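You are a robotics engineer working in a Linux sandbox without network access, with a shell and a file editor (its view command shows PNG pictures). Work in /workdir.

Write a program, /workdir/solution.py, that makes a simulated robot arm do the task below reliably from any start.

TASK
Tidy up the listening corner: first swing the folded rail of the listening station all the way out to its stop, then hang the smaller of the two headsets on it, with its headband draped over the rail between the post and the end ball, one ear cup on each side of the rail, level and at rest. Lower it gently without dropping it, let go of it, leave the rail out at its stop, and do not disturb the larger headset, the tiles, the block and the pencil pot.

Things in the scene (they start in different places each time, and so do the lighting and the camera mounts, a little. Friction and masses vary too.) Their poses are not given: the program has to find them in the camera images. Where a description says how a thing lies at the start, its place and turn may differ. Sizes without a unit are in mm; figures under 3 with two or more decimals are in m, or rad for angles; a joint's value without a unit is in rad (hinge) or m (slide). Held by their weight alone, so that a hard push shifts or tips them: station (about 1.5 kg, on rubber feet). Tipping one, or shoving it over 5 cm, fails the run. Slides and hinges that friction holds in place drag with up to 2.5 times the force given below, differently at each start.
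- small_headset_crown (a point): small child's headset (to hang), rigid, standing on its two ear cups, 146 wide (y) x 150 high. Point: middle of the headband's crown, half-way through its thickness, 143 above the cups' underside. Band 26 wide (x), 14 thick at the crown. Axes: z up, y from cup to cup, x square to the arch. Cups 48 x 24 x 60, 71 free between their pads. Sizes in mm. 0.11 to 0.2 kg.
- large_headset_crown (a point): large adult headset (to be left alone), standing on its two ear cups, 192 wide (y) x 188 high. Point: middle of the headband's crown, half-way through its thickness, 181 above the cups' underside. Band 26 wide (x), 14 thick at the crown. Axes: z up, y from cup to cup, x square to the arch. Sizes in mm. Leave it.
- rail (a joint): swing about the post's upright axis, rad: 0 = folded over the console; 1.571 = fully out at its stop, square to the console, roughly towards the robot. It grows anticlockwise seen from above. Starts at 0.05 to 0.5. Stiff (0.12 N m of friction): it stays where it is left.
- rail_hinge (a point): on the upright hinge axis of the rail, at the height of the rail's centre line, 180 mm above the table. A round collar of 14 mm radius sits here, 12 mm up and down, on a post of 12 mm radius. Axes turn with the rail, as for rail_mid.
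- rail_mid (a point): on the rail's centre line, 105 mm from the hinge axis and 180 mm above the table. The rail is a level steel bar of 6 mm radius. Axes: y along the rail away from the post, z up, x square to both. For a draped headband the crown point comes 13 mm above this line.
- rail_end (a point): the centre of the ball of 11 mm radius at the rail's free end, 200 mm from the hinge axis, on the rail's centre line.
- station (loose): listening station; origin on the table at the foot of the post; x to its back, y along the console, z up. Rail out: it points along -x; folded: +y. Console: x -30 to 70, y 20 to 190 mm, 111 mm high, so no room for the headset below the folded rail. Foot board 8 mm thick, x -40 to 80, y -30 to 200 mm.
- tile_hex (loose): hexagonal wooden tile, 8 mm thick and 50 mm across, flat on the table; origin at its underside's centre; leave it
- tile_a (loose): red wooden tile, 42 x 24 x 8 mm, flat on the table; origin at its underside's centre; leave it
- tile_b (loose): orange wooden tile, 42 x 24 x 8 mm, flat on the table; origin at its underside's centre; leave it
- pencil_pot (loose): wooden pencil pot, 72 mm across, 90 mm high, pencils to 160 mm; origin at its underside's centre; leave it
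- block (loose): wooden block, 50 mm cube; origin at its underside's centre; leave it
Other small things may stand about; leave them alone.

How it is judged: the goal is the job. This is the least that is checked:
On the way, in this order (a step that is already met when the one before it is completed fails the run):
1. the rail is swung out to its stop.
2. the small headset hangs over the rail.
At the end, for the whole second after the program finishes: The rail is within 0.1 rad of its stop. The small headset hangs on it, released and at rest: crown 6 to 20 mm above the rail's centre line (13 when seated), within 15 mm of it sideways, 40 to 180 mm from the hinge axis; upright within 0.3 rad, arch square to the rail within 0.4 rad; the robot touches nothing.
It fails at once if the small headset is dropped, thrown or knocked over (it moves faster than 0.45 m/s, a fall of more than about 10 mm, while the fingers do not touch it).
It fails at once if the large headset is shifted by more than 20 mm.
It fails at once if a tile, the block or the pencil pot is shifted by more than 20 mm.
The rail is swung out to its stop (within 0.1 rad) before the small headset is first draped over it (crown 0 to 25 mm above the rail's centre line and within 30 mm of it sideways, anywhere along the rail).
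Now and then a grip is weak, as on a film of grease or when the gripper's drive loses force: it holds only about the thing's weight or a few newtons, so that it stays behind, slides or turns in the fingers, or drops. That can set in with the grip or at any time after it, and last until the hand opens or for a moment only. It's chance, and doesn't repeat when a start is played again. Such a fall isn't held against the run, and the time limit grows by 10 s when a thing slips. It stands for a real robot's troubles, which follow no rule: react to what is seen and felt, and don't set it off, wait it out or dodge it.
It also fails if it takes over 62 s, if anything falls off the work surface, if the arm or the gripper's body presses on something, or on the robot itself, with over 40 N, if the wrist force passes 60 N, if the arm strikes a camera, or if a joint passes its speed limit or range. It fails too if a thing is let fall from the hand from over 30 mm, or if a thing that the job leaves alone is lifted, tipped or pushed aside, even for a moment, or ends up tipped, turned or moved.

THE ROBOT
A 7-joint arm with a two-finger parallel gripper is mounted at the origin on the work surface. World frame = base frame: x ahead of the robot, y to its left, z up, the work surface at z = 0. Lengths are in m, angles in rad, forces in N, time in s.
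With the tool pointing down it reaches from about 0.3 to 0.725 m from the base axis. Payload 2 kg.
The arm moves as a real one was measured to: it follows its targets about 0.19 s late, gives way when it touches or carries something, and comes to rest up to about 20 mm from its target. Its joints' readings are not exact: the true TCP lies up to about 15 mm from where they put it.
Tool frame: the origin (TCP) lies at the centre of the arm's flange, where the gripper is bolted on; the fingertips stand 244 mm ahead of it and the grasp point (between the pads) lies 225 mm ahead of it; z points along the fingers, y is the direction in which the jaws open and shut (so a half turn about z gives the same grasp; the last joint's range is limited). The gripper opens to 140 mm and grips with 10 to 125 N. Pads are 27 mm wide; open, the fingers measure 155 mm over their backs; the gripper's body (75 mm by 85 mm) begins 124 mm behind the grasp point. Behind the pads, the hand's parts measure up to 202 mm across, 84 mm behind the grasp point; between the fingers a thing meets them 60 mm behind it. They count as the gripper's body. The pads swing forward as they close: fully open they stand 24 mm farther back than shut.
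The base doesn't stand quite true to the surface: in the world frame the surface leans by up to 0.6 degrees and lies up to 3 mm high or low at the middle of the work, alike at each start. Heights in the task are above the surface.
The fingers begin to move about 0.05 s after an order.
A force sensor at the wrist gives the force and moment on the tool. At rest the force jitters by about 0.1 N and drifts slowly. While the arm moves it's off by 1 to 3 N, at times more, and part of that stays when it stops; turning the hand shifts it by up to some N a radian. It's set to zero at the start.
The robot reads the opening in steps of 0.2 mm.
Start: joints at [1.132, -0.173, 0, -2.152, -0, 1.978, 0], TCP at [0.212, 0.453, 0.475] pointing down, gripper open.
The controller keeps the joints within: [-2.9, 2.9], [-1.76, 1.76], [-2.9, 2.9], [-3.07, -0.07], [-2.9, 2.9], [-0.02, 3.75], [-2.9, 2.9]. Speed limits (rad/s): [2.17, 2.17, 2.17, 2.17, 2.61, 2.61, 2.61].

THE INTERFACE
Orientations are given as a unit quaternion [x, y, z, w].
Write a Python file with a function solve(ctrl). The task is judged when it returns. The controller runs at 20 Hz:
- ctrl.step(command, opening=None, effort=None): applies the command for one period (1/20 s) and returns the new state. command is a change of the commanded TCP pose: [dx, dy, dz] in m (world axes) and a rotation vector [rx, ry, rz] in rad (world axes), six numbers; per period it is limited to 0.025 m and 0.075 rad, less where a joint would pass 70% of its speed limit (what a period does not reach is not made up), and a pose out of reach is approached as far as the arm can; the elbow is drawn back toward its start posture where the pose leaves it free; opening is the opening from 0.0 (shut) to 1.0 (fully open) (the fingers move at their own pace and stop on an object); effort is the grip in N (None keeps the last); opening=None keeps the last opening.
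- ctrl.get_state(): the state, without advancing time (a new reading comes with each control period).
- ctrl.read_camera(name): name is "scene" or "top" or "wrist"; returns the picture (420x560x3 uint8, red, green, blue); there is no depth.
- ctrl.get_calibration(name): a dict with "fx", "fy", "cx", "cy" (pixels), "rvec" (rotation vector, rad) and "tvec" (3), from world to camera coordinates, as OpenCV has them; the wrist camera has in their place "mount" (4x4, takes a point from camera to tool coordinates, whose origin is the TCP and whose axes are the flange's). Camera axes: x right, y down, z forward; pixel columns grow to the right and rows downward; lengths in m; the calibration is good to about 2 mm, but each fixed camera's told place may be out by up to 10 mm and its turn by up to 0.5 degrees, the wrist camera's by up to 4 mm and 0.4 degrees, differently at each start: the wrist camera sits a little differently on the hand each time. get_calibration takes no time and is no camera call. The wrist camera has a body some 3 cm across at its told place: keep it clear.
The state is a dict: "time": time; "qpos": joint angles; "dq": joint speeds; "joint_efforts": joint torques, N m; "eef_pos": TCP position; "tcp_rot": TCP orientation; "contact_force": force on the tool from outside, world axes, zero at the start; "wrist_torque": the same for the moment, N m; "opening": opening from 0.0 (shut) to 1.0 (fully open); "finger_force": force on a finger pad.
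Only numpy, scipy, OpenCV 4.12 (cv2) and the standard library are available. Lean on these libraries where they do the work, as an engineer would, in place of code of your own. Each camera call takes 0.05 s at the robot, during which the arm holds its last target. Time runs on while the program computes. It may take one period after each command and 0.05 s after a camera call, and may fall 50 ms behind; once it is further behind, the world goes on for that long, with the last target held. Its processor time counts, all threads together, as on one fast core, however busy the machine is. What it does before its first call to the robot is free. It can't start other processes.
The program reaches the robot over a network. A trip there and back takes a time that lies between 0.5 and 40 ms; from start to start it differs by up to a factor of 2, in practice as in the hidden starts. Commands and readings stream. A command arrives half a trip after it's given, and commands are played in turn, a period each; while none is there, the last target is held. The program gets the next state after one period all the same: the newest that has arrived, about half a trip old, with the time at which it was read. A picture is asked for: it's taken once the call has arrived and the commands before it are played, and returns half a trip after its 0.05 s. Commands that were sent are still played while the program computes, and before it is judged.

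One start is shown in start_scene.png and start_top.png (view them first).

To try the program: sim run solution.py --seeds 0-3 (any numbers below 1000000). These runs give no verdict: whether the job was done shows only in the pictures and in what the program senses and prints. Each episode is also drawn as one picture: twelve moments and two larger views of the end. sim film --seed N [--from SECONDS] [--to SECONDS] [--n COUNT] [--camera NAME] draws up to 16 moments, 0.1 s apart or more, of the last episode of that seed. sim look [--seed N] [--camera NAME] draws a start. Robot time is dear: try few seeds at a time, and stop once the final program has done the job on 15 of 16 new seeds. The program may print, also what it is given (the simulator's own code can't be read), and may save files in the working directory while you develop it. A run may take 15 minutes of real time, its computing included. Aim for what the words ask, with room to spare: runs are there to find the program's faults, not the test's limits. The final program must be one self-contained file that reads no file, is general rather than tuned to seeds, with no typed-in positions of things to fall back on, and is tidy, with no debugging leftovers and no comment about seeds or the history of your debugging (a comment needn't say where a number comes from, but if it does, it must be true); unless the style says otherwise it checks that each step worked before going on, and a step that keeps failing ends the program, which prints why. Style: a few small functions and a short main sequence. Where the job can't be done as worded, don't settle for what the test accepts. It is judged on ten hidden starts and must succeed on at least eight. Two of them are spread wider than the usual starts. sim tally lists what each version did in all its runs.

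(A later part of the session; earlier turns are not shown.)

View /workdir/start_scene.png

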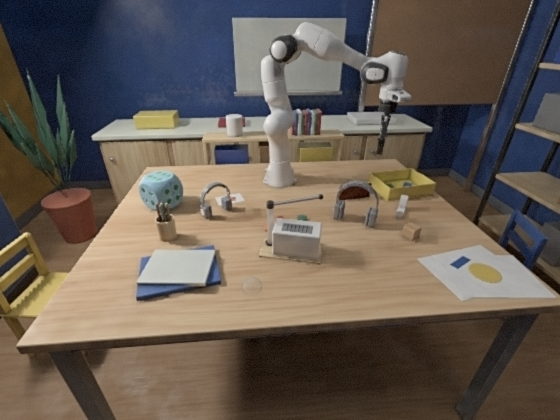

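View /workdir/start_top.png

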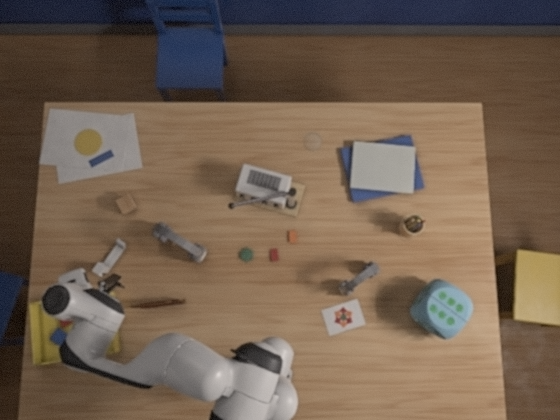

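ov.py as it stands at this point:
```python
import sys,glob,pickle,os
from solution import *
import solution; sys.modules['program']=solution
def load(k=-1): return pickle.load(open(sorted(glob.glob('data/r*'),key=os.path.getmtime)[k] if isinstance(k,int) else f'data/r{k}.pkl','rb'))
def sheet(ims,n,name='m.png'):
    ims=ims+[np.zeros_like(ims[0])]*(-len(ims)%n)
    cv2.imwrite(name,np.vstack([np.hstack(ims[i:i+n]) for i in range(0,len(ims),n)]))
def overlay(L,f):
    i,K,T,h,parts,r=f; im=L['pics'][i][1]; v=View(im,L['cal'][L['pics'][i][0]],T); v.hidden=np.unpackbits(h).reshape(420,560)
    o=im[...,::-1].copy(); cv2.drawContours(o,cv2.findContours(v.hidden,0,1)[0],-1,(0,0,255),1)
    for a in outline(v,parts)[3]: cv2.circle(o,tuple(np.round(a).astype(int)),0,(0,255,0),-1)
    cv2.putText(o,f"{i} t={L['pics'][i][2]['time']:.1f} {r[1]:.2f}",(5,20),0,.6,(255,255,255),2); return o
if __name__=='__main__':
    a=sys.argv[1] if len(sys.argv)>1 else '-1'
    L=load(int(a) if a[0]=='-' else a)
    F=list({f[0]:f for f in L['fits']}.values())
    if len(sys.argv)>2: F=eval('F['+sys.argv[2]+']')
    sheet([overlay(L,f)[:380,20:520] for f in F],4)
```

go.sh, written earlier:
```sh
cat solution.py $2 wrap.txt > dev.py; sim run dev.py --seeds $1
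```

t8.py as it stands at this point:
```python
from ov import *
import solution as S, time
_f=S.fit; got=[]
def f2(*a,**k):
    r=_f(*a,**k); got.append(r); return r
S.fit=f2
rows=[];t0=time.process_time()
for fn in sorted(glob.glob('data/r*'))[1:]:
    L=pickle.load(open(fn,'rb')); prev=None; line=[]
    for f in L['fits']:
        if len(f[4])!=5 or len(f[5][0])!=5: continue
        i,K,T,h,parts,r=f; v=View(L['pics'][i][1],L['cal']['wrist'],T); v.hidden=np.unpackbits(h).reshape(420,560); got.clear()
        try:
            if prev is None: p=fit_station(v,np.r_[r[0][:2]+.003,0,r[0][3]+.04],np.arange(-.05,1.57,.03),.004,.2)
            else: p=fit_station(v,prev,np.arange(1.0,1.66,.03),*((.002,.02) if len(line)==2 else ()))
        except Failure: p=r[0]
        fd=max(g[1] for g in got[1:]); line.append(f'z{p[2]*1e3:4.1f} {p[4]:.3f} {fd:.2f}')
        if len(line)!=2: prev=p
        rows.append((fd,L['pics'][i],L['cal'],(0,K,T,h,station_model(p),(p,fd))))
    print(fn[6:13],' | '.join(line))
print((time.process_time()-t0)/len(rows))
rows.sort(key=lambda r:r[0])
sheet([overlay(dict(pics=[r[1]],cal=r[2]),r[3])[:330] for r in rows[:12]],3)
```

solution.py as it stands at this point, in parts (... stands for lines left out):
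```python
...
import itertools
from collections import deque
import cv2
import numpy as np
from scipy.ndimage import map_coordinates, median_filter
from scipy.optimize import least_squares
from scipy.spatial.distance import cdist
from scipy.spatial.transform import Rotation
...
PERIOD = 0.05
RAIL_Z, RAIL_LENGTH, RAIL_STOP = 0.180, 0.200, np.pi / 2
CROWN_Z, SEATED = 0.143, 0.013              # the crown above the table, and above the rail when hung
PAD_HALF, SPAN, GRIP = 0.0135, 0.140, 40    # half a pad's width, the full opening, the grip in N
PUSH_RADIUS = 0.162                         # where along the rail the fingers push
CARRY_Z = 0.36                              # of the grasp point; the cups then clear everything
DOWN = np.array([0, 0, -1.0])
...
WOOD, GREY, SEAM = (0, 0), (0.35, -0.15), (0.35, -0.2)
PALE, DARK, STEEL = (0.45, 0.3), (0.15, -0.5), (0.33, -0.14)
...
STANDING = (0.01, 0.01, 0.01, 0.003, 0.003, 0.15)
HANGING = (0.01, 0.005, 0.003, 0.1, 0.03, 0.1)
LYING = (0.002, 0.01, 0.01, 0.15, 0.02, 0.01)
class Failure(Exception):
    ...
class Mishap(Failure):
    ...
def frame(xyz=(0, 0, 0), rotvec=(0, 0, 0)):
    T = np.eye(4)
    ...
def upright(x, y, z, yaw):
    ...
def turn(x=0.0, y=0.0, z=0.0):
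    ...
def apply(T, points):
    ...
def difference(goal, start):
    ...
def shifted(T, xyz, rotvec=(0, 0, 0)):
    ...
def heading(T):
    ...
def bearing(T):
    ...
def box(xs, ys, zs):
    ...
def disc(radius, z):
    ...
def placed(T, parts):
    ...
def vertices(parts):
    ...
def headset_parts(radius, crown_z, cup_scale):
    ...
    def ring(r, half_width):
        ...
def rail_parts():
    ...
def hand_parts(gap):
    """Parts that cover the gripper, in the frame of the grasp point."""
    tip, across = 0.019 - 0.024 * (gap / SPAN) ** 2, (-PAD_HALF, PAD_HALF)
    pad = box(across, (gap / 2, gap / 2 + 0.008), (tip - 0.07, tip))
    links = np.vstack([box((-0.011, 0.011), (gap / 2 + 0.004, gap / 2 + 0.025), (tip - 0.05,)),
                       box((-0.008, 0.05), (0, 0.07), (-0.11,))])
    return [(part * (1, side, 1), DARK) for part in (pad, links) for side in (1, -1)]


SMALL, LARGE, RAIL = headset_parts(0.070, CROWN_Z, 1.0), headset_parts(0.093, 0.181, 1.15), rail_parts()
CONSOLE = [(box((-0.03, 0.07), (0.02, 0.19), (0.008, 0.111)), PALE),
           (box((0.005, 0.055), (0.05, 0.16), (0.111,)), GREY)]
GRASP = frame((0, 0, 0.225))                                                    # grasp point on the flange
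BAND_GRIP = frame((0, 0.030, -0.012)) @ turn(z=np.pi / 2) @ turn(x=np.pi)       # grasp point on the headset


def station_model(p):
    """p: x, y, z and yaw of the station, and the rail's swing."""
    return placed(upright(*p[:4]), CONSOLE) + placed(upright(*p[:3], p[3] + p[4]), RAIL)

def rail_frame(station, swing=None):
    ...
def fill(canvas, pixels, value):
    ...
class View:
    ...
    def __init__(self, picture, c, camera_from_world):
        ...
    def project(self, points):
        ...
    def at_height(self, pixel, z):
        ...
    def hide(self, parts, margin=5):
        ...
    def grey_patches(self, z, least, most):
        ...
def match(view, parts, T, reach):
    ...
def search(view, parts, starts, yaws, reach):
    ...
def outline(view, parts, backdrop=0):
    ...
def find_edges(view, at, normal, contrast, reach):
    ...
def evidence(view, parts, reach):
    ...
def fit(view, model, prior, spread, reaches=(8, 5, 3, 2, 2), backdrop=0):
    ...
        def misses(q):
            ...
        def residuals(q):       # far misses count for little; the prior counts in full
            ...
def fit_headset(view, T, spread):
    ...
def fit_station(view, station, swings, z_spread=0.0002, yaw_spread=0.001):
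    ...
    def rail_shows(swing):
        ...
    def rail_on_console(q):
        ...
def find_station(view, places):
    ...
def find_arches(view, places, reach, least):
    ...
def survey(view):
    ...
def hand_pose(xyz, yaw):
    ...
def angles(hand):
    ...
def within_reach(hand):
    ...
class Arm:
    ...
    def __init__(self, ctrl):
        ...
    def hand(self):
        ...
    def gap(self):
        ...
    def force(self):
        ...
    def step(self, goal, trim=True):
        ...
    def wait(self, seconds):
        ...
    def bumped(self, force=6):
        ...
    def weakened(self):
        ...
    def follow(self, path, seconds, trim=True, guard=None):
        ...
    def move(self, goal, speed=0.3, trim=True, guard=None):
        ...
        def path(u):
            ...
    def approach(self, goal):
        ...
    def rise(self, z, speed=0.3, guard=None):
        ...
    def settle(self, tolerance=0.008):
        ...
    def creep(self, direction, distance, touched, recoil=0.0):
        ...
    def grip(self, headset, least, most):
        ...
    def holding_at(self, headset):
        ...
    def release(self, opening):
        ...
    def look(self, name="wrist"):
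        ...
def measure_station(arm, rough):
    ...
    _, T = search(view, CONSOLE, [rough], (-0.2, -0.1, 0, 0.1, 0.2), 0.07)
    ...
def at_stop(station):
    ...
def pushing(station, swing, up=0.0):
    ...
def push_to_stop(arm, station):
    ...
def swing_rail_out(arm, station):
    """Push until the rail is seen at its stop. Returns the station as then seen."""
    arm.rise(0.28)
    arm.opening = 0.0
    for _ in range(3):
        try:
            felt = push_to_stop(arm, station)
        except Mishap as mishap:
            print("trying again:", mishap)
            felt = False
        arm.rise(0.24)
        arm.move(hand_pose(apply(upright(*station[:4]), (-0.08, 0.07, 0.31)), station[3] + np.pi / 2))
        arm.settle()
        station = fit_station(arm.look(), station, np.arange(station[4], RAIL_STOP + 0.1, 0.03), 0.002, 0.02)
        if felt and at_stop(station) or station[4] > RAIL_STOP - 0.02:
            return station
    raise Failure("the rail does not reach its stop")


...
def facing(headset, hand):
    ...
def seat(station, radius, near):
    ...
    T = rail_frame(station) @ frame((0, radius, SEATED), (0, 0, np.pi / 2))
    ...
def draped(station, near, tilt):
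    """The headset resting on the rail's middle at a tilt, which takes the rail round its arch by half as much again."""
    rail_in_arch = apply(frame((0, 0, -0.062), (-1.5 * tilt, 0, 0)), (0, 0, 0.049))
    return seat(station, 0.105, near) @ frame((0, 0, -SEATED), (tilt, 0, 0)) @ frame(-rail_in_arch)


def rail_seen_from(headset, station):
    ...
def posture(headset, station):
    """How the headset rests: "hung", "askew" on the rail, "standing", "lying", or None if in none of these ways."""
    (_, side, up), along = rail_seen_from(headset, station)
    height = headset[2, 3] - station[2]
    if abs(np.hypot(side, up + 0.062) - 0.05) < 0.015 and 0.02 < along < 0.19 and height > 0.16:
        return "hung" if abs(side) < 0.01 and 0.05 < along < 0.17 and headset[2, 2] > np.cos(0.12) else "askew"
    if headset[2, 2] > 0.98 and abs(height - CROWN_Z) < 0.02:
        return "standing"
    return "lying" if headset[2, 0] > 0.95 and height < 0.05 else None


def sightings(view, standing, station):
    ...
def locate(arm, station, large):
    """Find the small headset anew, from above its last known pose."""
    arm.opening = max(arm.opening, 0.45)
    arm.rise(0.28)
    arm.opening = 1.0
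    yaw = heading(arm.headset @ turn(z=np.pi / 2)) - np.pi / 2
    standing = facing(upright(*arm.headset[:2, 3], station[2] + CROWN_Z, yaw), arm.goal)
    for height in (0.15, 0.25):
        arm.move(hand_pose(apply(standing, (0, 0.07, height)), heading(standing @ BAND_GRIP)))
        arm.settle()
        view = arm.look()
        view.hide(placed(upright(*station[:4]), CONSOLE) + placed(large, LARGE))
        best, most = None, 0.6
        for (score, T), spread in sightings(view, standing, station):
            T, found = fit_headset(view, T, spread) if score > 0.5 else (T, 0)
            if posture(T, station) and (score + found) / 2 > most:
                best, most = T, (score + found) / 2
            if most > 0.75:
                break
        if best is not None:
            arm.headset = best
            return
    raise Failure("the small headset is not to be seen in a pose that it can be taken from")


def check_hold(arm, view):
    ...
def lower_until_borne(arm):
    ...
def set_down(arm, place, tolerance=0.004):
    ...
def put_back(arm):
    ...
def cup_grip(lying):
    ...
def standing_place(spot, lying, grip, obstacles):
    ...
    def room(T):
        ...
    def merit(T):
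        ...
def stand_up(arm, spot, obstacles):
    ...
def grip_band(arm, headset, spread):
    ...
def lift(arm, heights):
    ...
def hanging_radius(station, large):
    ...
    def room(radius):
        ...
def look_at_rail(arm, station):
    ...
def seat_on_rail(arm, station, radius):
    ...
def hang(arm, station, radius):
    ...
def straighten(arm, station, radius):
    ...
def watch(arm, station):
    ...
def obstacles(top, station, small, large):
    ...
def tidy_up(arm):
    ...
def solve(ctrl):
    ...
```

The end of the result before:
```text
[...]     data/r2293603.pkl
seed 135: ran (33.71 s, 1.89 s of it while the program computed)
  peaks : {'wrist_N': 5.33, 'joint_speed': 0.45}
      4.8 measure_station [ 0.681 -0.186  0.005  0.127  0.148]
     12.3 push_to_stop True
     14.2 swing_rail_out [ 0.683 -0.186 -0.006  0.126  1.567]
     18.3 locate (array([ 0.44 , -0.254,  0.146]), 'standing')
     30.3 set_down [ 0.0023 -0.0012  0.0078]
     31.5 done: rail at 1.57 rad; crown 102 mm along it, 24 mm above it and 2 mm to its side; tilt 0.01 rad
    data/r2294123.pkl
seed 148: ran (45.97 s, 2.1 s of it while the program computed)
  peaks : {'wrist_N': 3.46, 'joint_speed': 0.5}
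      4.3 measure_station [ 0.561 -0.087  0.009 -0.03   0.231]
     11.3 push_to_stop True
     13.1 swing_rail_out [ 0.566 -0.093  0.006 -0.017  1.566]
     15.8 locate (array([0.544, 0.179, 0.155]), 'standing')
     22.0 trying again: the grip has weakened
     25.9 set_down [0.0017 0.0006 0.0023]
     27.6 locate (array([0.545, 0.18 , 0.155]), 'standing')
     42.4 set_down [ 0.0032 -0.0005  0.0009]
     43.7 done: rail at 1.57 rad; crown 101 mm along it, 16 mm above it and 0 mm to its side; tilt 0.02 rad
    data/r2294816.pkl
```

```bash
cd /workdir; python3 - <<'E'
from ov import *
L=load('2294123'); ims=[]
for f in L['fits']:
    if len(f[4]) in (2,5): print(f[0],len(f[4]),f[5][0].round(4),round(f[5][1],2))
    if len(f[4]) in (2,5) and f[0]==3: ims.append(cv2.resize(overlay(L,f)[60:300,100:420],None,fx=2,fy=2))
sheet(ims,3)
E
```

View /workdir/m.png

```text
1 2 [ 0.6856 -0.1872 -0.0051  0.1271] 0.78
1 5 [ 0.681  -0.1862  0.0046  0.2751] 0.89
1 5 [ 0.681  -0.1862  0.0046  0.2751] 0.9
2 2 [ 0.6829 -0.1847  0.0043  0.1284] 0.45
2 5 [ 0.6815 -0.184   0.004   1.5966] 0.9
2 5 [ 0.6815 -0.184   0.0039  1.5966] 0.89
3 2 [ 0.6844 -0.1858 -0.0033  0.1263] 0.87
3 5 [ 0.6833 -0.1863 -0.0058  1.6932] 0.77
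3 5 [ 0.6832 -0.1863 -0.006   1.6931] 0.77
9 2 [ 0.681  -0.1928 -0.0061  0.1264] 0.73
9 5 [ 0.6796 -0.1919 -0.0061  1.6906] 0.8
9 5 [ 0.6797 -0.192  -0.0061  1.6905] 0.8
10 2 [ 0.6825 -0.1878 -0.0063  0.1272] 0.58
10 5 [ 0.6834 -0.1873 -0.0061  1.698 ] 0.76
10 5 [ 0.6834 -0.1873 -0.0061  1.6979] 0.76
17 2 [ 0.6816 -0.1896 -0.0061  0.1266] 0.7
17 5 [ 0.6815 -0.1902 -0.0061  1.6938] 0.8
17 5 [ 0.6816 -0.1903 -0.0061  1.6937] 0.82
```

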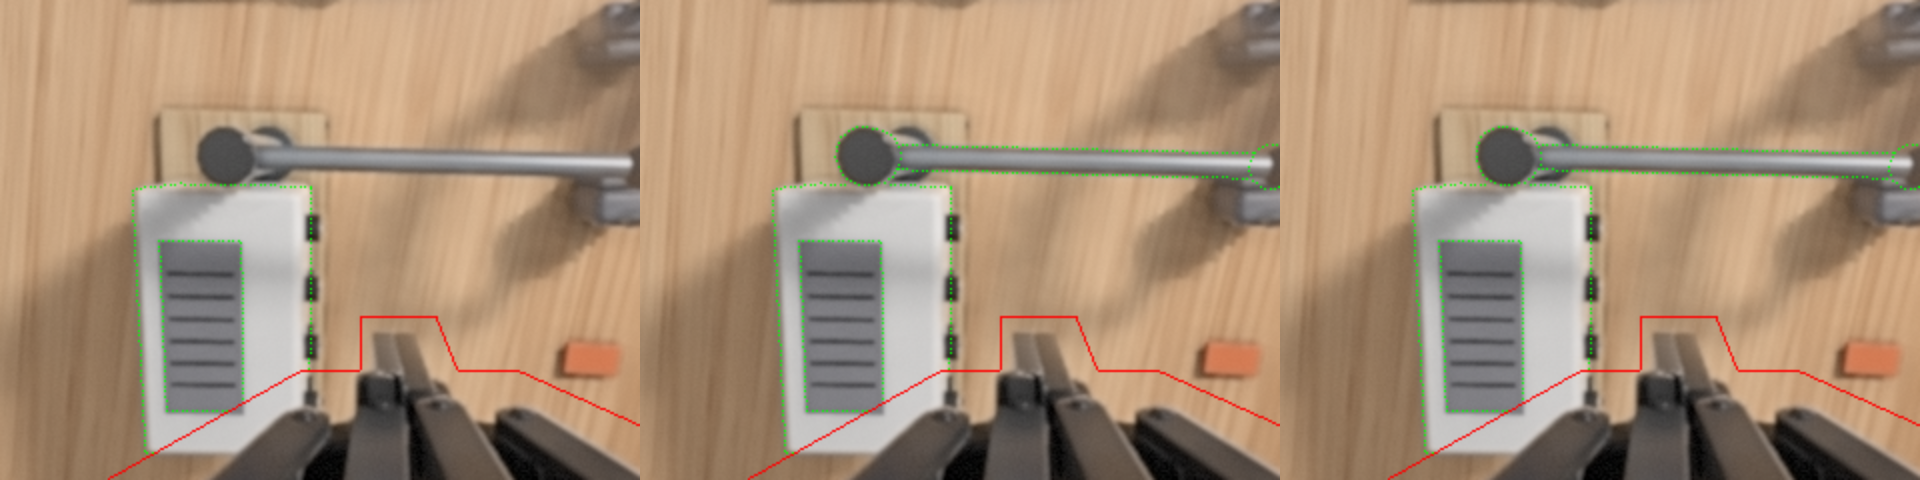

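```bash
cd /workdir; cat > t11.py <<'E'
from ov import *
R=[]
for fn in sorted(glob.glob('data/r*'))[-8:]:
    L=pickle.load(open(fn,'rb'))
    for pic in (1,3):
        f=[f for f in L['fits'] if f[0]==pic]; c,r=f[0][5][0],f[-1][5][0]
        if fn.endswith('2294123.pkl'): continue
        i,K,T,h,_,_=f[0]; v=View(L['pics'][i][1],L['cal']['wrist'],T); v.hidden=np.unpackbits(h).reshape(420,560)
        m=lambda q: placed(upright(*r[:3],q[0]),[(box(q[1:3],q[3:5],(.008,.111)),PALE),(box(q[5:7],q[7:9],(.111,)),GREY)])
        q,g=fit(v,m,[c[3],-.03,.07,.02,.19,.005,.055,.05,.16],[.02]+[.003]*8); R.append(q[1:]*1e3); print(round((c[2]-r[2])*1e3,1),R[-1].round(1),round(g,2))
print(np.median(R,0).round(1))
E
python3 t11.py
```

```text
-1.4 [-28.8  71.4  20.3 186.9   6.9  56.8  49.7 160.6] 0.95
1.0 [-21.7  71.   21.  190.    6.5  57.9  51.7 163.2] 0.93
-4.2 [-28.   71.1  19.7 187.6   7.1  56.9  50.3 160.4] 0.92
-2.5 [-20.6  71.   19.7 190.    6.9  57.5  51.8 162.2] 0.98
-4.9 [-28.   70.8  19.6 187.1   7.4  56.9  49.6 160.4] 0.94
-4.0 [-21.2  71.   19.5 190.    7.3  57.9  51.3 162.1] 0.94
-5.6 [-28.1  70.1  20.4 187.5   6.6  56.7  49.7 160.7] 0.94
-5.6 [-21.4  70.   18.9 190.    7.1  58.   50.5 161.5] 0.96
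-8.1 [-26.4  68.9  20.3 186.7   6.   57.3  49.9 160.7] 0.78
-2.2 [-20.8  70.6  19.6 188.7   7.2  58.2  50.9 162.6] 0.98
-6.1 [-28.3  69.5  20.5 187.4   7.3  56.9  49.6 160. ] 0.89
-5.7 [-23.5  70.3  19.4 190.    7.7  58.2  50.6 161.9] 0.99
-7.9 [-29.5  68.6  19.1 185.2   6.2  55.9  48.8 158.5] 0.93
-0.7 [-21.5  69.7  19.1 190.    6.6  57.5  50.6 161.6] 0.96
[-25.   70.4  19.7 188.1   7.   57.4  50.4 161.1]
```

```bash
cd /workdir; python3 - <<'E'
s=open('solution.py').read()
def rep(a,b,n=1):
    global s
    assert s.count(a)==n,(a,s.count(a))
    s=s.replace(a,b)
rep('''CONSOLE = [(box((-0.03, 0.07), (0.02, 0.19), (0.008, 0.111)), PALE),
           (box((0.005, 0.055), (0.05, 0.16), (0.111,)), GREY)]''','''CONSOLE = [(box((-0.028, 0.070), (0.020, 0.188), (0.008, 0.111)), PALE),        # the case as it shows, and its grille
           (box((0.007, 0.057), (0.0505, 0.161), (0.111,)), GREY)]''')
rep("0.03), 0.002, 0.02)","0.03), 0.0005, 0.02)")
open('solution.py','w').write(s)
s=open('t8.py').read().replace("(.002,.02)","(.0005,.02)").replace("for f in L['fits']:","for f in {f[0]:f for f in L['fits'] if len(f[4])==5}.values():").replace("if len(f[4])!=5 or len(f[5][0])!=5: continue","if len(f[5][0])==4: f=f[:5]+((np.r_[f[5][0][:3],[g for g in L['fits'] if len(g[4])==2][0][5][0][3],0],0),)")
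open('t8.py','w').write(s)
E
OMP_NUM_THREADS=1 python3 t8.py | cut -c1-140; awk 'length>125' solution.py; wc -l solution.py; sed -n 1,130p solution.py
```

```text
2262962 z11.7 0.086 0.90 | z11.5 1.396 0.92 | z10.0 1.571 0.88 | z 9.6 1.580 0.83 | z 9.3 1.576 0.87
2262973 z 6.7 0.278 0.86 | z 6.6 1.433 0.83 | z 5.2 1.568 0.88 | z 5.3 1.579 0.88 | z 5.1 1.573 0.93
2263013 z12.3 0.209 0.89 | z12.4 1.416 0.87 | z10.9 1.570 0.77 | z11.1 1.582 0.82 | z10.9 1.578 0.79
2263019 z 5.6 0.114 0.93 | z 5.3 1.407 0.83 | z 4.7 1.572 0.88 | z 4.4 1.577 0.87 | z 4.3 1.574 0.91
2263752 z 8.0 0.339 0.89 | z 8.1 1.470 0.87 | z 7.0 1.574 0.88 | z 6.9 1.576 0.87 | z 6.4 1.574 0.86
2263778 z10.0 0.151 0.85 | z10.0 1.457 0.82 | z 8.8 1.567 0.88 | z 8.4 1.567 0.87 | z 8.1 1.565 0.91
2263782 z12.0 0.331 0.88 | z11.8 1.448 0.91 | z10.3 1.573 0.88 | z10.0 1.577 0.85 | z 9.7 1.573 0.83
2263838 z 9.9 0.308 0.87 | z 9.8 1.481 0.82 | z 8.5 1.579 0.89 | z 8.8 1.588 0.75 | z 8.7 1.584 0.81
2264384 z 9.2 0.489 0.92 | z 9.5 1.463 0.81 | z 8.4 1.573 0.88 | z 8.7 1.575 0.87 | z 8.7 1.574 0.90
2264402 z 9.6 0.190 0.87 | z 9.6 1.472 0.85 | z 8.3 1.567 0.88 | z 7.8 1.570 0.89 | z 7.5 1.568 0.86
2264403 z 6.3 0.235 0.88 | z 6.9 1.446 0.74 | z 6.0 1.570 0.88 | z 6.5 1.580 0.89 | z 6.4 1.576 0.89
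2264425 z 9.9 0.336 0.83 | z10.3 1.453 0.82 | z 9.0 1.570 0.80 | z 8.9 1.579 0.87 | z 8.6 1.576 0.87
2265982 z 6.0 0.302 0.88 | z 6.0 1.498 0.79 | z 5.2 1.568 0.87
2266000 z10.5 0.051 0.90 | z10.3 1.465 0.92 | z 8.3 1.569 0.87
2266008 z 8.9 0.252 0.81 | z 8.8 1.438 0.75 | z 7.2 1.565 0.89
2266011 z13.8 0.348 0.78 | z14.3 1.417 0.81 | z12.7 1.573 0.87
2266679 z11.1 0.418 0.92 | z10.7 1.464 0.90 | z 9.0 1.573 0.88
2266709 z 6.1 0.468 0.89 | z 6.2 1.467 0.70 | z 6.0 1.568 0.88
2270803 z 6.1 0.470 0.87 | z 6.2 1.469 0.71 | z 5.8 1.569 0.89 | z 5.6 1.577 0.81 | z 5.4 1.573 0.83
2271466 z 7.8 0.356 0.90 | z 7.8 1.435 0.80 | z 7.4 1.569 0.89 | z 7.2 1.568 0.83
2271835 z 6.8 0.077 0.92 | z 7.0 1.468 0.72 | z 5.8 1.567 0.83
2271839 z12.7 0.108 0.88 | z12.9 1.433 0.81 | z11.7 1.568 0.87 | z10.9 1.581 0.91 | z10.5 1.576 0.91
2275612 z 4.9 0.273 0.74 | z 5.2 1.467 0.71 | z 4.6 1.568 0.89
2275616 z 3.1 0.096 0.92 | z 3.5 1.455 0.80 | z 2.3 1.574 0.88
2276491 z 7.7 0.317 0.80 | z 8.2 1.443 0.78 | z 7.0 1.569 0.86 | z 7.3 1.499 0.86 | z 7.1 1.449 0.91
2278329 z 4.1 0.358 0.92 | z 4.4 1.434 0.79 | z 3.8 1.572 0.87 | z 3.4 1.570 0.85 | z 3.5 1.574 0.87 | z 3.2 1.572 0.85
2278490 z 6.9 0.469 0.93 | z 7.0 1.414 0.81 | z 6.2 1.574 0.86 | z 5.8 1.571 0.85 | z 6.0 1.577 0.81 | z 5.8 1.573 0.83
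2278654 z 5.2 0.199 0.81 | z 5.4 1.446 0.76 | z 4.5 1.568 0.85 | z 4.4 1.569 0.91 | z 4.3 1.576 0.80 | z 4.1 1.572 0.84
2279554 z 5.7 0.310 0.86 | z 6.1 1.407 0.72 | z 5.4 1.572 0.88 | z 5.2 1.569 0.84 | z 5.2 1.574 0.84 | z 4.6 1.573 0.80 | z 5.0 1.572 0.85 |
2290404 z 7.9 0.088 0.90 | z 8.1 1.438 0.77 | z 7.1 1.570 0.83 | z 7.1 1.572 0.83 | z 7.0 1.581 0.85 | z 6.8 1.576 0.89
2291106 z 3.2 0.279 0.85 | z 3.4 1.429 0.76 | z 3.1 1.570 0.87 | z 3.0 1.570 0.83 | z 2.9 1.579 0.82 | z 2.6 1.575 0.86
2291739 z 4.2 0.417 0.88 | z 4.7 1.452 0.82 | z 4.1 1.567 0.87 | z 4.0 1.569 0.91 | z 3.8 1.577 0.88 | z 3.7 1.574 0.92
2292339 z 5.3 0.347 0.79 | z 5.7 1.453 0.88 | z 4.6 1.573 0.78 | z 4.5 1.576 0.88 | z 4.6 1.581 0.81 | z 4.5 1.577 0.87
2293008 z 9.9 0.098 0.85 | z 9.4 1.401 0.88 | z 8.7 1.568 0.88 | z 8.1 1.569 0.86 | z 7.2 1.573 0.87 | z 6.9 1.571 0.88
2293603 z 4.8 0.194 0.88 | z 5.1 1.472 0.81 | z 3.5 1.568 0.89 | z 3.3 1.568 0.94 | z 3.7 1.578 0.88 | z 3.6 1.573 0.90
2294123 z 4.6 0.149 0.90 | z 3.8 1.470 0.90 | z 2.6 1.566 0.80 | z 1.9 1.565 0.84 | z 1.6 1.571 0.82 | z 1.1 1.567 0.84
2294816 z11.1 0.232 0.81 | z10.4 1.471 0.88 | z 9.0 1.571 0.85 | z 8.8 1.573 0.89 | z 7.8 1.581 0.79 | z 7.5 1.577 0.81
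0.15247741992777777
    base, _ = fit(view, lambda q: placed(upright(*q), CONSOLE), station[:4], (0.01, 0.01, z_spread, yaw_spread), (12, 7, 3, 2))
    fits = [fit(view, rail_on_console, (*base[:3], base[3] + swing), (0.003, 0.003, z_spread, 0.05), (10, 7, 4, 2), len(CONSOLE))
    everywhere = [xy for xy in itertools.product(np.arange(0.3, 0.8, 0.15), np.arange(-0.45, 0.5, 0.15)) if np.hypot(*xy) < 0.8]
    arches = find_arches(view, view.grey_patches(0.1, 0.0018, 0.018), 0.05, 0.68) or find_arches(view, everywhere, 0.08, 0.58)
    return Rotation.from_matrix((turn(z=-bearing(hand)) @ hand @ turn(x=np.pi))[:3, :3]).as_euler("ZYX") + (bearing(hand), 0, 0)
    yield (score, T @ frame((0, 0, -2 * (CROWN_Z - 0.03)), (np.pi, 0, 0))), LYING      # the same cups, the band across from them
    places = [frame(spot[:3, 3], (0, 0, bearing(spot) + side * a)) for side in (1, -1) for a in np.radians((60, 80, 100, 120))]
905 solution.py
"""Swing the listening station's rail out to its stop and hang the small headset on it.

The top camera gives rough poses; the wrist camera gives fine ones, by fitting the edges of simple
models. The rail is pushed round with shut fingers until the wrist feels the stop. The headset is
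gripped beside its crown, so that the fingers pass the rail, and is lowered until the rail bears it.
"""
import itertools
from collections import deque

import cv2
import numpy as np
from scipy.ndimage import map_coordinates, median_filter
from scipy.optimize import least_squares
from scipy.spatial.distance import cdist
from scipy.spatial.transform import Rotation

cv2.setNumThreads(1)

PERIOD = 0.05
RAIL_Z, RAIL_LENGTH, RAIL_STOP = 0.180, 0.200, np.pi / 2
CROWN_Z, SEATED = 0.143, 0.013              # the crown above the table, and above the rail when hung
PAD_HALF, SPAN, GRIP = 0.0135, 0.140, 40    # half a pad's width, the full opening, the grip in N
PUSH_RADIUS = 0.162                         # where along the rail the fingers push
CARRY_Z = 0.36                              # of the grasp point; the cups then clear everything
DOWN = np.array([0, 0, -1.0])

# How surfaces differ from the bare table: (blueness, brightness).
WOOD, GREY, SEAM = (0, 0), (0.35, -0.15), (0.35, -0.2)
PALE, DARK, STEEL = (0.45, 0.3), (0.15, -0.5), (0.33, -0.14)

# How far a guess of the headset's pose may be off, along and about its own axes.
STANDING = (0.01, 0.01, 0.01, 0.003, 0.003, 0.15)
HANGING = (0.01, 0.005, 0.003, 0.1, 0.03, 0.1)
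LYING = (0.002, 0.01, 0.01, 0.15, 0.02, 0.01)


class Failure(Exception):
    """The job can't go on."""


class Mishap(Failure):
    """This try went wrong; another may work."""


# ---------------------------------------------------------------- geometry and models

def frame(xyz=(0, 0, 0), rotvec=(0, 0, 0)):
    T = np.eye(4)
    T[:3, :3], T[:3, 3] = Rotation.from_rotvec(rotvec).as_matrix(), xyz
    return T


def upright(x, y, z, yaw):
    return frame((x, y, z), (0, 0, yaw))


def turn(x=0.0, y=0.0, z=0.0):
    return frame(rotvec=(x, y, z))


def apply(T, points):
    return np.asarray(points) @ T[:3, :3].T + T[:3, 3]


def difference(goal, start):
    return np.r_[goal[:3, 3] - start[:3, 3], Rotation.from_matrix(goal[:3, :3] @ start[:3, :3].T).as_rotvec()]


def shifted(T, xyz, rotvec=(0, 0, 0)):
    """T moved, and turned about its own origin, both in world axes."""
    return frame(T[:3, 3] + xyz, rotvec) @ frame(-T[:3, 3]) @ T


def heading(T):
    return np.arctan2(T[1, 0], T[0, 0])


def bearing(T):
    return np.arctan2(T[1, 3], T[0, 3])


def box(xs, ys, zs):
    return np.array(list(itertools.product(xs, ys, zs)), float)


def disc(radius, z):
    a = np.linspace(0, 2 * np.pi, 16, endpoint=False)
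    return np.c_[radius * np.cos(a), radius * np.sin(a), np.full(16, z)]


def placed(T, parts):
    return [(apply(T, points), shade) for points, shade in parts]


def vertices(parts):
    return np.vstack([points for points, _ in parts])


def headset_parts(radius, crown_z, cup_scale):
    """Two cups and a half circle of nine segments, as convex parts; the origin is the crown point."""
    def ring(r, half_width):
        centre = 0.007 - radius * np.cos(np.pi / 18)
        return [box((-half_width, half_width), [r * np.sin(a)], [centre + r * np.cos(a)])
                for a in np.radians(np.arange(-90, 91, 20))]

    cup = np.vstack([box((-0.023, 0.023), (-0.0335, -0.001), (0.007, 0.054)),
                     box((-0.017, 0.017), (-0.0335, -0.001), (0, 0.060))]) * cup_scale + (0, radius, -crown_z)
    outer, inner, cushion = ring(radius, 0.013), ring(radius - 0.004, 0.013), ring(radius - 0.014, 0.011)
    band = [np.vstack(outer[k:k + 2] + inner[k:k + 2] + (cushion[k:k + 2] if 2 <= k <= 6 else []))
            for k in (0, 8, 1, 7, 2, 6, 3, 5, 4)]
    return [(p, GREY) for p in [cup, cup * (1, -1, 1)] + band] + [(p, SEAM) for p in outer[2:8]]


def rail_parts():
    """Bar, ball and collar; the rail lies along y and the origin is on the table under the hinge."""
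    bar = np.vstack([apply(frame((0, y, RAIL_Z), (np.pi / 2, 0, 0)), disc(0.006, 0)) for y in (0.014, 0.19)])
    ball = np.vstack([disc(0.011 * np.cos(a), 0.011 * np.sin(a)) for a in np.linspace(-1.2, 1.2, 7)])
    collar = np.vstack([disc(0.014, RAIL_Z - 0.012), disc(0.014, RAIL_Z + 0.012)])
    return [(bar, STEEL), (ball + (0, RAIL_LENGTH, RAIL_Z), DARK), (collar, DARK)]


def hand_parts(gap):
    """Parts that cover the gripper, in the frame of the grasp point."""
    tip, across = 0.019 - 0.024 * (gap / SPAN) ** 2, (-PAD_HALF, PAD_HALF)
    pad = box(across, (gap / 2, gap / 2 + 0.008), (tip - 0.07, tip))
    links = np.vstack([box((-0.011, 0.011), (gap / 2 + 0.004, gap / 2 + 0.025), (tip - 0.05,)),
                       box((-0.008, 0.05), (0, 0.07), (-0.11,))])
    return [(part * (1, side, 1), DARK) for part in (pad, links) for side in (1, -1)]
```

```bash
cd /workdir; python3 - <<'E'
s=open('solution.py').read()
def rep(a,b,n=1):
    global s
    assert s.count(a)==n,(a,s.count(a))
    s=s.replace(a,b)
rep('''    base, _ = fit(view, lambda q: placed(upright(*q), CONSOLE), station[:4], (0.01, 0.01, z_spread, yaw_spread), (12, 7, 3, 2))
''','''    base, _ = fit(view, lambda q: placed(upright(*q), CONSOLE), station[:4],
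                  (0.01, 0.01, z_spread, yaw_spread), (12, 7, 3, 2))
''')
rep("(0.003, 0.003, z_spread, 0.05), (10, 7, 4, 2), len(CONSOLE))","(0.003, 0.003, z_spread, 0.05),\n                (10, 7, 4, 2), backdrop=len(CONSOLE))")
rep('''    everywhere = [xy for xy in itertools.product(np.arange(0.3, 0.8, 0.15), np.arange(-0.45, 0.5, 0.15)) if np.hypot(*xy) < 0.8]
''','''    grid = itertools.product(np.arange(0.3, 0.8, 0.15), np.arange(-0.45, 0.5, 0.15))
    everywhere = [xy for xy in grid if np.hypot(*xy) < 0.8]
''')
rep("arches = find_arches(view, view.grey_patches(0.1, 0.0018, 0.018), 0.05, 0.68) or find_arches(view, everywhere, 0.08, 0.58)","arches = (find_arches(view, view.grey_patches(0.1, 0.0018, 0.018), 0.05, 0.68)\n              or find_arches(view, everywhere, 0.08, 0.58))")
rep('''    return Rotation.from_matrix((turn(z=-bearing(hand)) @ hand @ turn(x=np.pi))[:3, :3]).as_euler("ZYX") + (bearing(hand), 0, 0)''','''    from_bearing = turn(z=-bearing(hand)) @ hand @ turn(x=np.pi)
    return Rotation.from_matrix(from_bearing[:3, :3]).as_euler("ZYX") + (bearing(hand), 0, 0)''')
rep("LYING      # the same cups, the band across from them","LYING      # the band on the cups' other side")
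rep("bearing(spot) + side * a)) for side in (1, -1) for a in","bearing(spot) + side * a))\n              for side in (1, -1) for a in")
rep("PAD_HALF, SPAN, GRIP =","ARCH_CENTRE = 0.062                         # below the crown\nPAD_HALF, SPAN, GRIP =")
rep("frame((0, 0, -0.062), (-1.5 * tilt, 0, 0)), (0, 0, 0.049))","frame((0, 0, -ARCH_CENTRE), (-1.5 * tilt, 0, 0)), (0, 0, ARCH_CENTRE - SEATED))")
rep("if abs(np.hypot(side, up + 0.062) - 0.05) < 0.015 and","off_band = np.hypot(side, up + ARCH_CENTRE) - (ARCH_CENTRE - SEATED)\n    if abs(off_band) < 0.015 and")
rep('''"""The headset resting on the rail's middle at a tilt, which takes the rail round its arch by half as much again."""''','''"""The headset balanced on the rail's middle at a tilt; the rail then lies about 1.5 tilts round the arch."""''')
rep("# grasp point on the flange","# grasp point, from the flange")
rep("# grasp point on the headset","# grasp point, from the crown")
open('solution.py','w').write(s)
E
awk 'length>122' solution.py; python3 -m pyflakes solution.py 2>/dev/null
echo "
AT=[32]" > inj28.txt; cat inj_drop.txt inj28.txt spy.txt > i.txt; cat inj_askew.txt spy.txt > i2.txt
(sh go.sh 40-41 i.txt; sh go.sh 42 i2.txt) | grep -v -e drawn -e printed -e '^. run' | sed 's/(forces.*limit)//' | cut -c1-150
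```

```text
seed 40: stopped at 62.00 s: out of time (62.0 s, 2.27 s of it while the program computed)
  peaks : {'wrist_N': 4.13, 'joint_speed': 0.72}
      4.4 measure_station [ 0.563 -0.075  0.002 -0.296  0.361]
     11.3 push_to_stop True
     13.1 swing_rail_out [ 0.568 -0.074  0.002 -0.288  1.57 ]
     17.4 locate (array([ 0.334, -0.29 ,  0.142]), 'standing')
     23.5 INJECT 32 [ 0.335 -0.316  0.173]
     23.6 trying again: the grip has weakened
     24.0 trying again: the headset is gone from the fingers
     26.2 locate (array([ 0.505, -0.294,  0.026]), 'lying')
     42.8 set_down [ 0.0008  0.0001 -0.0026]
     50.7 trying again: the fingers have no firm grip on the headset
     52.7 locate (array([ 0.304, -0.29 ,  0.139]), 'standing')
seed 41: ran (42.24 s, 1.64 s of it while the program computed)
  peaks : {'wrist_N': 4.2, 'joint_speed': 0.35}
      4.0 measure_station [0.562 0.07  0.01  0.048 0.431]
     10.8 push_to_stop True
     12.6 swing_rail_out [0.565 0.067 0.01  0.05  1.569]
     15.3 locate (array([ 0.504, -0.266,  0.151]), 'standing')
     21.0 INJECT 32 [ 0.527 -0.24   0.192]
     21.1 trying again: the grip has weakened
     21.4 trying again: the headset is gone from the fingers
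     23.6 locate (array([ 0.53 , -0.241,  0.152]), 'standing')
     39.1 set_down [ 0.0006 -0.0001  0.0002]
     40.4 done: rail at 1.57 rad; crown 104 mm along it, 17 mm above it and 0 mm to its side; tilt 0.02 rad
    data/r2296668.pkl
seed 42: ran (50.46 s, 2.54 s of it while the program computed)
  peaks : {'wrist_N': 3.25, 'joint_speed': 0.38}
      4.5 measure_station [ 0.689 -0.102  0.01  -0.004  0.092]
     12.3 push_to_stop True
     14.2 swing_rail_out [ 0.69  -0.105  0.008 -0.006  1.572]
     16.6 locate (array([ 0.448, -0.317,  0.151]), 'standing')
     22.5 trying again: the headset slipped in the fingers
     25.6 set_down [ 0.0007 -0.0016  0.0017]
     27.5 locate (array([ 0.447, -0.318,  0.151]), 'standing')
     39.2 INJECT askew
     43.1 set_down [-0.0004  0.0241 -0.0008]
     47.8 locate (array([ 0.584, -0.103,  0.198]), 'hung')
     48.3 done: rail at 1.57 rad; crown 107 mm along it, 18 mm above it and 1 mm to its side; tilt 0.12 rad
    data/r2297841.pkl
```

```bash
cd /workdir; python3 - <<'E'
from ov import *
L=load('2297841'); ims=[]
n=len(L['pics'])
for f in L['fits']:
    t=L['pics'][f[0]][2]['time']
    if len(f[4])==17 and t>43: print(f[0],round(t,1),round(f[5][1],2),f[5][0].round(3))
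F=[f for f in L['fits'] if len(f[4])==17 and L['pics'][f[0]][2]['time']>43]
sheet([cv2.resize(overlay(L,f)[60:300,180:420],None,fx=2,fy=2) for f in F[4::3][:8]],4)
E
sim film --seed 40 --from 26 --to 54 --n 16
```

View /workdir/m.png

```text
16 44.7 0.8 [ 0.001 -0.004  0.003  0.112 -0.025 -0.007]
17 44.9 0.84 [ 0.     0.    -0.001 -0.035 -0.003 -0.   ]
18 45.0 0.84 [ 0.     0.     0.002 -0.043  0.001  0.001]
19 45.2 0.84 [-0.     0.001 -0.001  0.014 -0.001  0.   ]
20 45.3 0.87 [ 0.    -0.001  0.001  0.043  0.    -0.001]
21 45.4 0.83 [-0.    -0.    -0.     0.002 -0.     0.001]
22 45.6 0.81 [ 0.     0.     0.001 -0.002  0.    -0.002]
23 45.7 0.85 [-0.     0.001 -0.002 -0.024  0.    -0.001]
24 45.9 0.84 [ 0. -0. -0. -0. -0.  0.]
25 46.0 0.83 [ 0.    -0.     0.     0.003  0.001 -0.001]
26 46.2 0.84 [-0.     0.     0.    -0.001 -0.     0.   ]
27 46.4 0.85 [ 0.    -0.     0.     0.     0.     0.001]
28 46.5 0.86 [-0.     0.    -0.    -0.001 -0.    -0.   ]
29 47.9 0.7 [ 0.003  0.007  0.047  0.012 -0.013 -0.003]
30 48.4 0.66 [ 0.    -0.001  0.007  0.101 -0.01  -0.007]
31 48.5 0.66 [ 0.     0.     0.001  0.004 -0.001 -0.001]
32 48.6 0.68 [-0.    -0.    -0.    -0.001 -0.     0.001]
33 48.8 0.68 [ 0.     0.    -0.     0.     0.    -0.002]
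34 48.9 0.68 [-0.     0.     0.     0.    -0.     0.001]
35 49.0 0.69 [-0.    -0.    -0.    -0.002 -0.     0.   ]
picture: /workdir/pics/part_1_40.png
```

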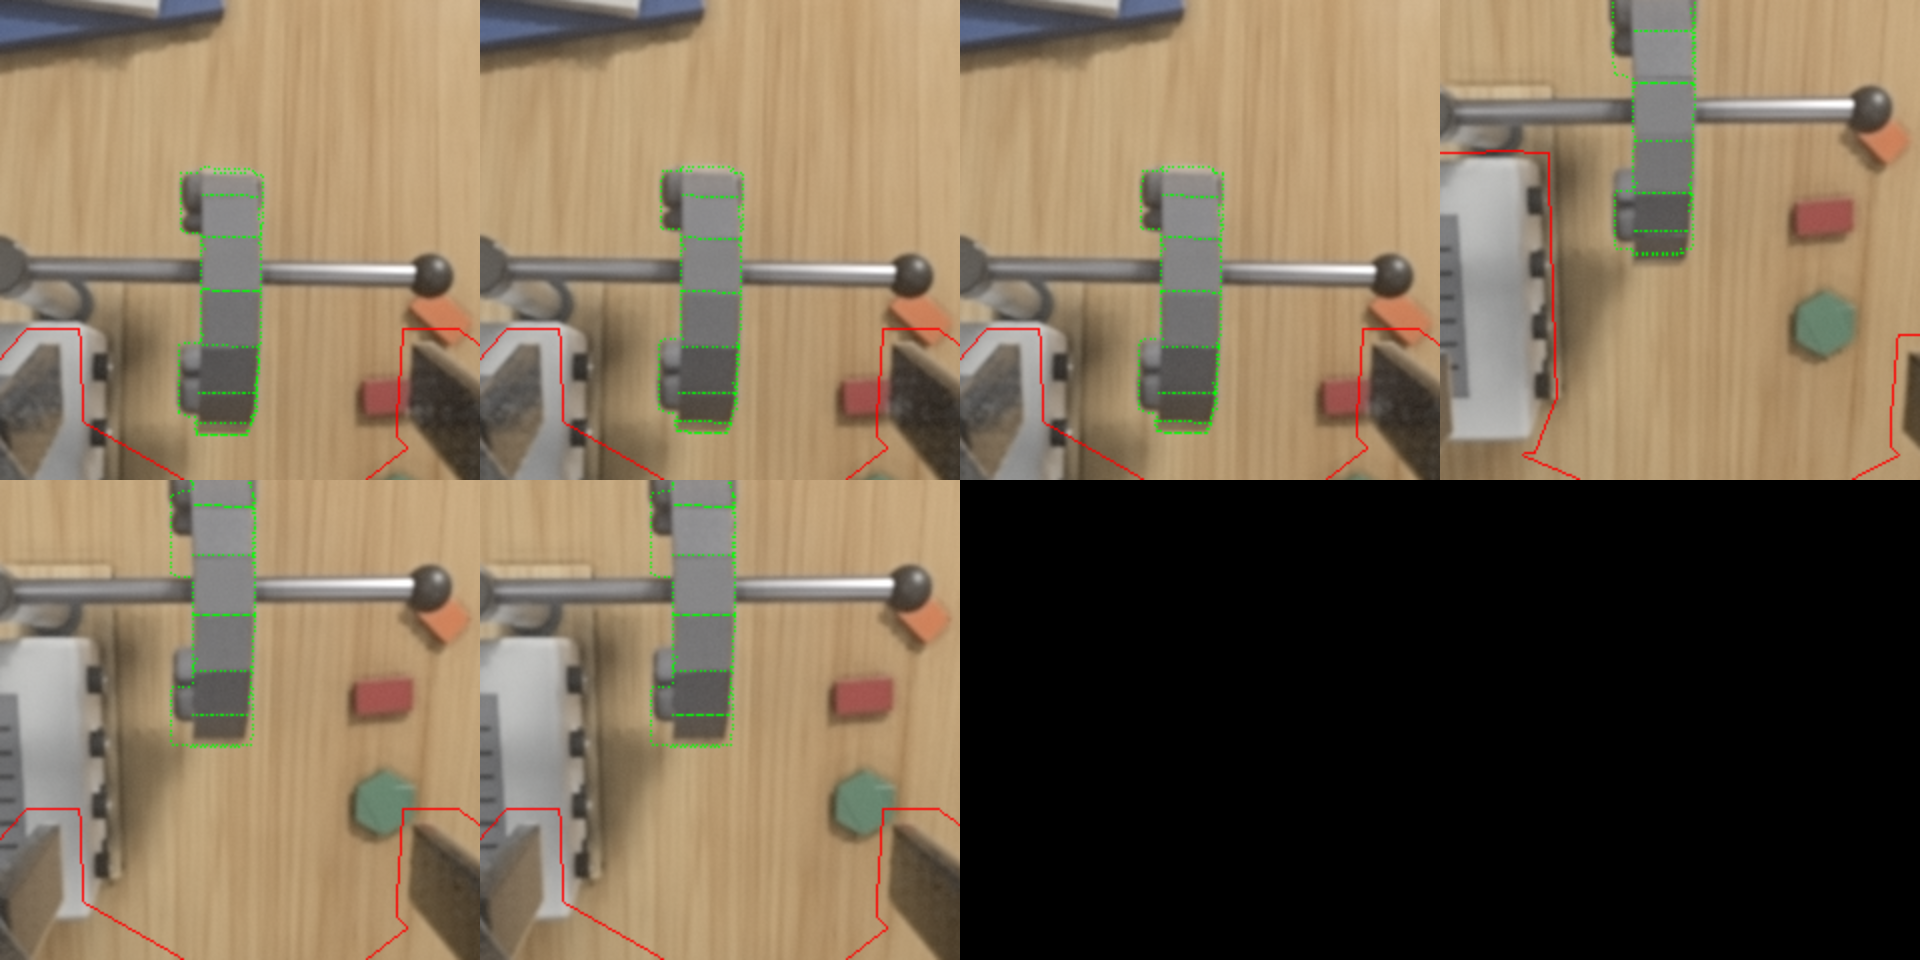

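View /workdir/pics/part_1_40.png

```bash
cd /workdir; python3 - <<'E'
s=open('solution.py').read()
def rep(a,b,n=1):
    global s
    assert s.count(a)==n,(a,s.count(a))
    s=s.replace(a,b)
rep('''            if posture(T, station) and (score + found) / 2 > most:
                best, most = T, (score + found) / 2
            if most > 0.75:
                break
''','''            merit = (score + 2 * found) / 3
            if posture(T, station) and merit > most:
                best, most = T, merit
                # On the rail a fit that is one segment off looks fair too, so all tilts are compared.
                if merit > 0.75 and posture(T, station) in ("standing", "lying"):
                    break
''')
rep("best, most = None, 0.6","best, most = None, 0.58")
open('solution.py','w').write(s)
E
sim film --seed 40 --from 44 --to 51.5 --n 12 --camera wrist; sh go.sh 42 i2.txt | grep -v -e drawn -e printed -e '^. run' | sed 's/(forces.*limit)//' | cut -c1-150
```

View /workdir/pics/part_2_40.png

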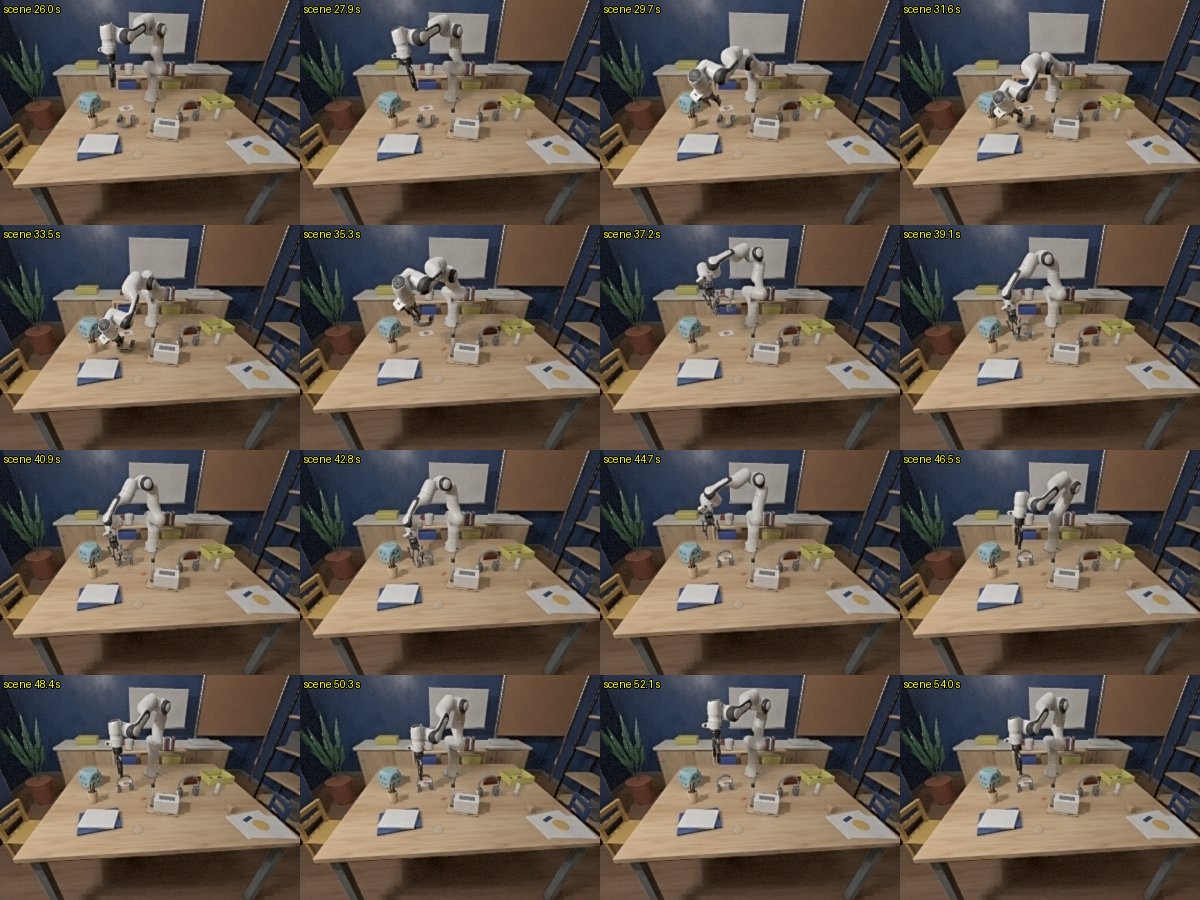

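```text
picture: /workdir/pics/part_2_40.png
seed 42: ran (50.98 s, 3.03 s of it while the program computed)
  peaks : {'wrist_N': 3.26, 'joint_speed': 0.38}
      4.6 measure_station [ 0.689 -0.102  0.01  -0.004  0.092]
     12.3 push_to_stop True
     14.1 swing_rail_out [ 0.69  -0.105  0.008 -0.005  1.571]
     16.6 locate (array([ 0.447, -0.317,  0.151]), 'standing')
     29.0 INJECT askew
     33.0 set_down [ 0.0028  0.0244 -0.0018]
     36.9 locate (array([ 0.587, -0.082,  0.205]), 'askew')
     47.4 set_down [0.001  0.0003 0.0001]
     48.7 done: rail at 1.58 rad; crown 104 mm along it, 15 mm above it and 0 mm to its side; tilt 0.02 rad
    data/r2302431.pkl
```

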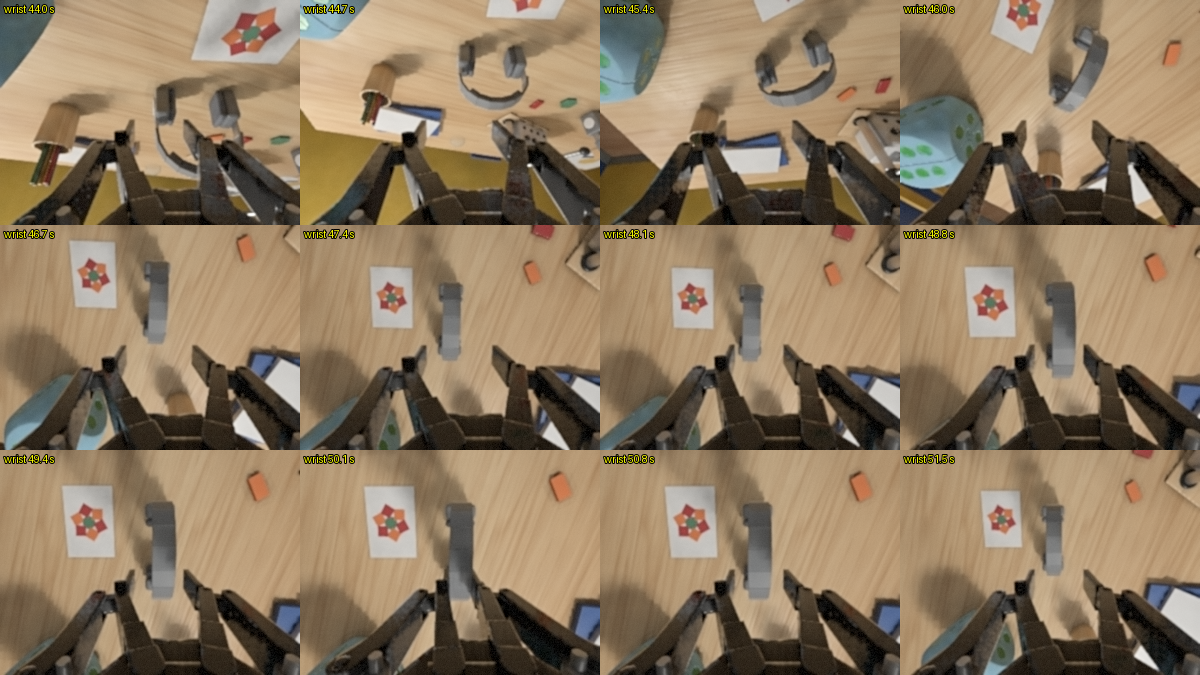

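```bash
cd /workdir; md5sum solution.py; sim run solution.py --seeds 200-207 > f1.txt; grep -v -e printed f1.txt | sed 's/(forces.*limit)//' | cut -c1-150
```

```text
a29d8bb9b260dba3191d677f224715d8  solution.py
seed 200: ran (35.61 s, 1.61 s of it while the program computed)
  peaks : {'wrist_N': 3.51, 'joint_speed': 0.47}
    done: rail at 1.58 rad; crown 105 mm along it, 14 mm above it and 1 mm to its side; tilt 0.03 rad
seed 201: ran (33.99 s, 1.63 s of it while the program computed)
  peaks : {'wrist_N': 3.24, 'joint_speed': 0.42}
    done: rail at 1.57 rad; crown 105 mm along it, 13 mm above it and 2 mm to its side; tilt 0.03 rad
seed 202: ran (37.27 s, 1.66 s of it while the program computed)
  peaks : {'wrist_N': 3.87, 'joint_speed': 0.37}
    done: rail at 1.57 rad; crown 107 mm along it, 16 mm above it and 1 mm to its side; tilt 0.02 rad
seed 203: ran (31.5 s, 1.57 s of it while the program computed)
  peaks : {'wrist_N': 3.44, 'joint_speed': 0.4}
    done: rail at 1.58 rad; crown 107 mm along it, 14 mm above it and 0 mm to its side; tilt 0.03 rad
seed 204: ran (36.62 s, 1.34 s of it while the program computed)
  peaks : {'wrist_N': 3.69, 'joint_speed': 0.38}
    done: rail at 1.57 rad; crown 103 mm along it, 14 mm above it and 1 mm to its side; tilt 0.03 rad
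seed 205: ran (34.22 s, 1.48 s of it while the program computed)
  peaks : {'wrist_N': 3.53, 'joint_speed': 0.43}
    done: rail at 1.58 rad; crown 105 mm along it, 15 mm above it and 1 mm to its side; tilt 0.03 rad
seed 206: ran (32.89 s, 1.34 s of it while the program computed)
  peaks : {'wrist_N': 3.43, 'joint_speed': 0.55}
    done: rail at 1.57 rad; crown 105 mm along it, 21 mm above it and 1 mm to its side; tilt 0.04 rad
seed 207: ran (37.18 s, 1.67 s of it while the program computed)
  peaks : {'wrist_N': 3.73, 'joint_speed': 0.6}
    done: rail at 1.57 rad; crown 104 mm along it, 14 mm above it and 1 mm to its side; tilt 0.02 rad
seed 200 drawn, picture: /workdir/pics/film_72_200.png
seed 201 drawn, picture: /workdir/pics/film_72_201.png
seed 202 drawn, picture: /workdir/pics/film_72_202.png
seed 203 drawn, picture: /workdir/pics/film_72_203.png
seed 204 drawn, picture: /workdir/pics/film_72_204.png
seed 205 drawn, picture: /workdir/pics/film_72_205.png
seed 206 drawn, picture: /workdir/pics/film_72_206.png
seed 207 drawn, picture: /workdir/pics/film_72_207.png
8 run
```

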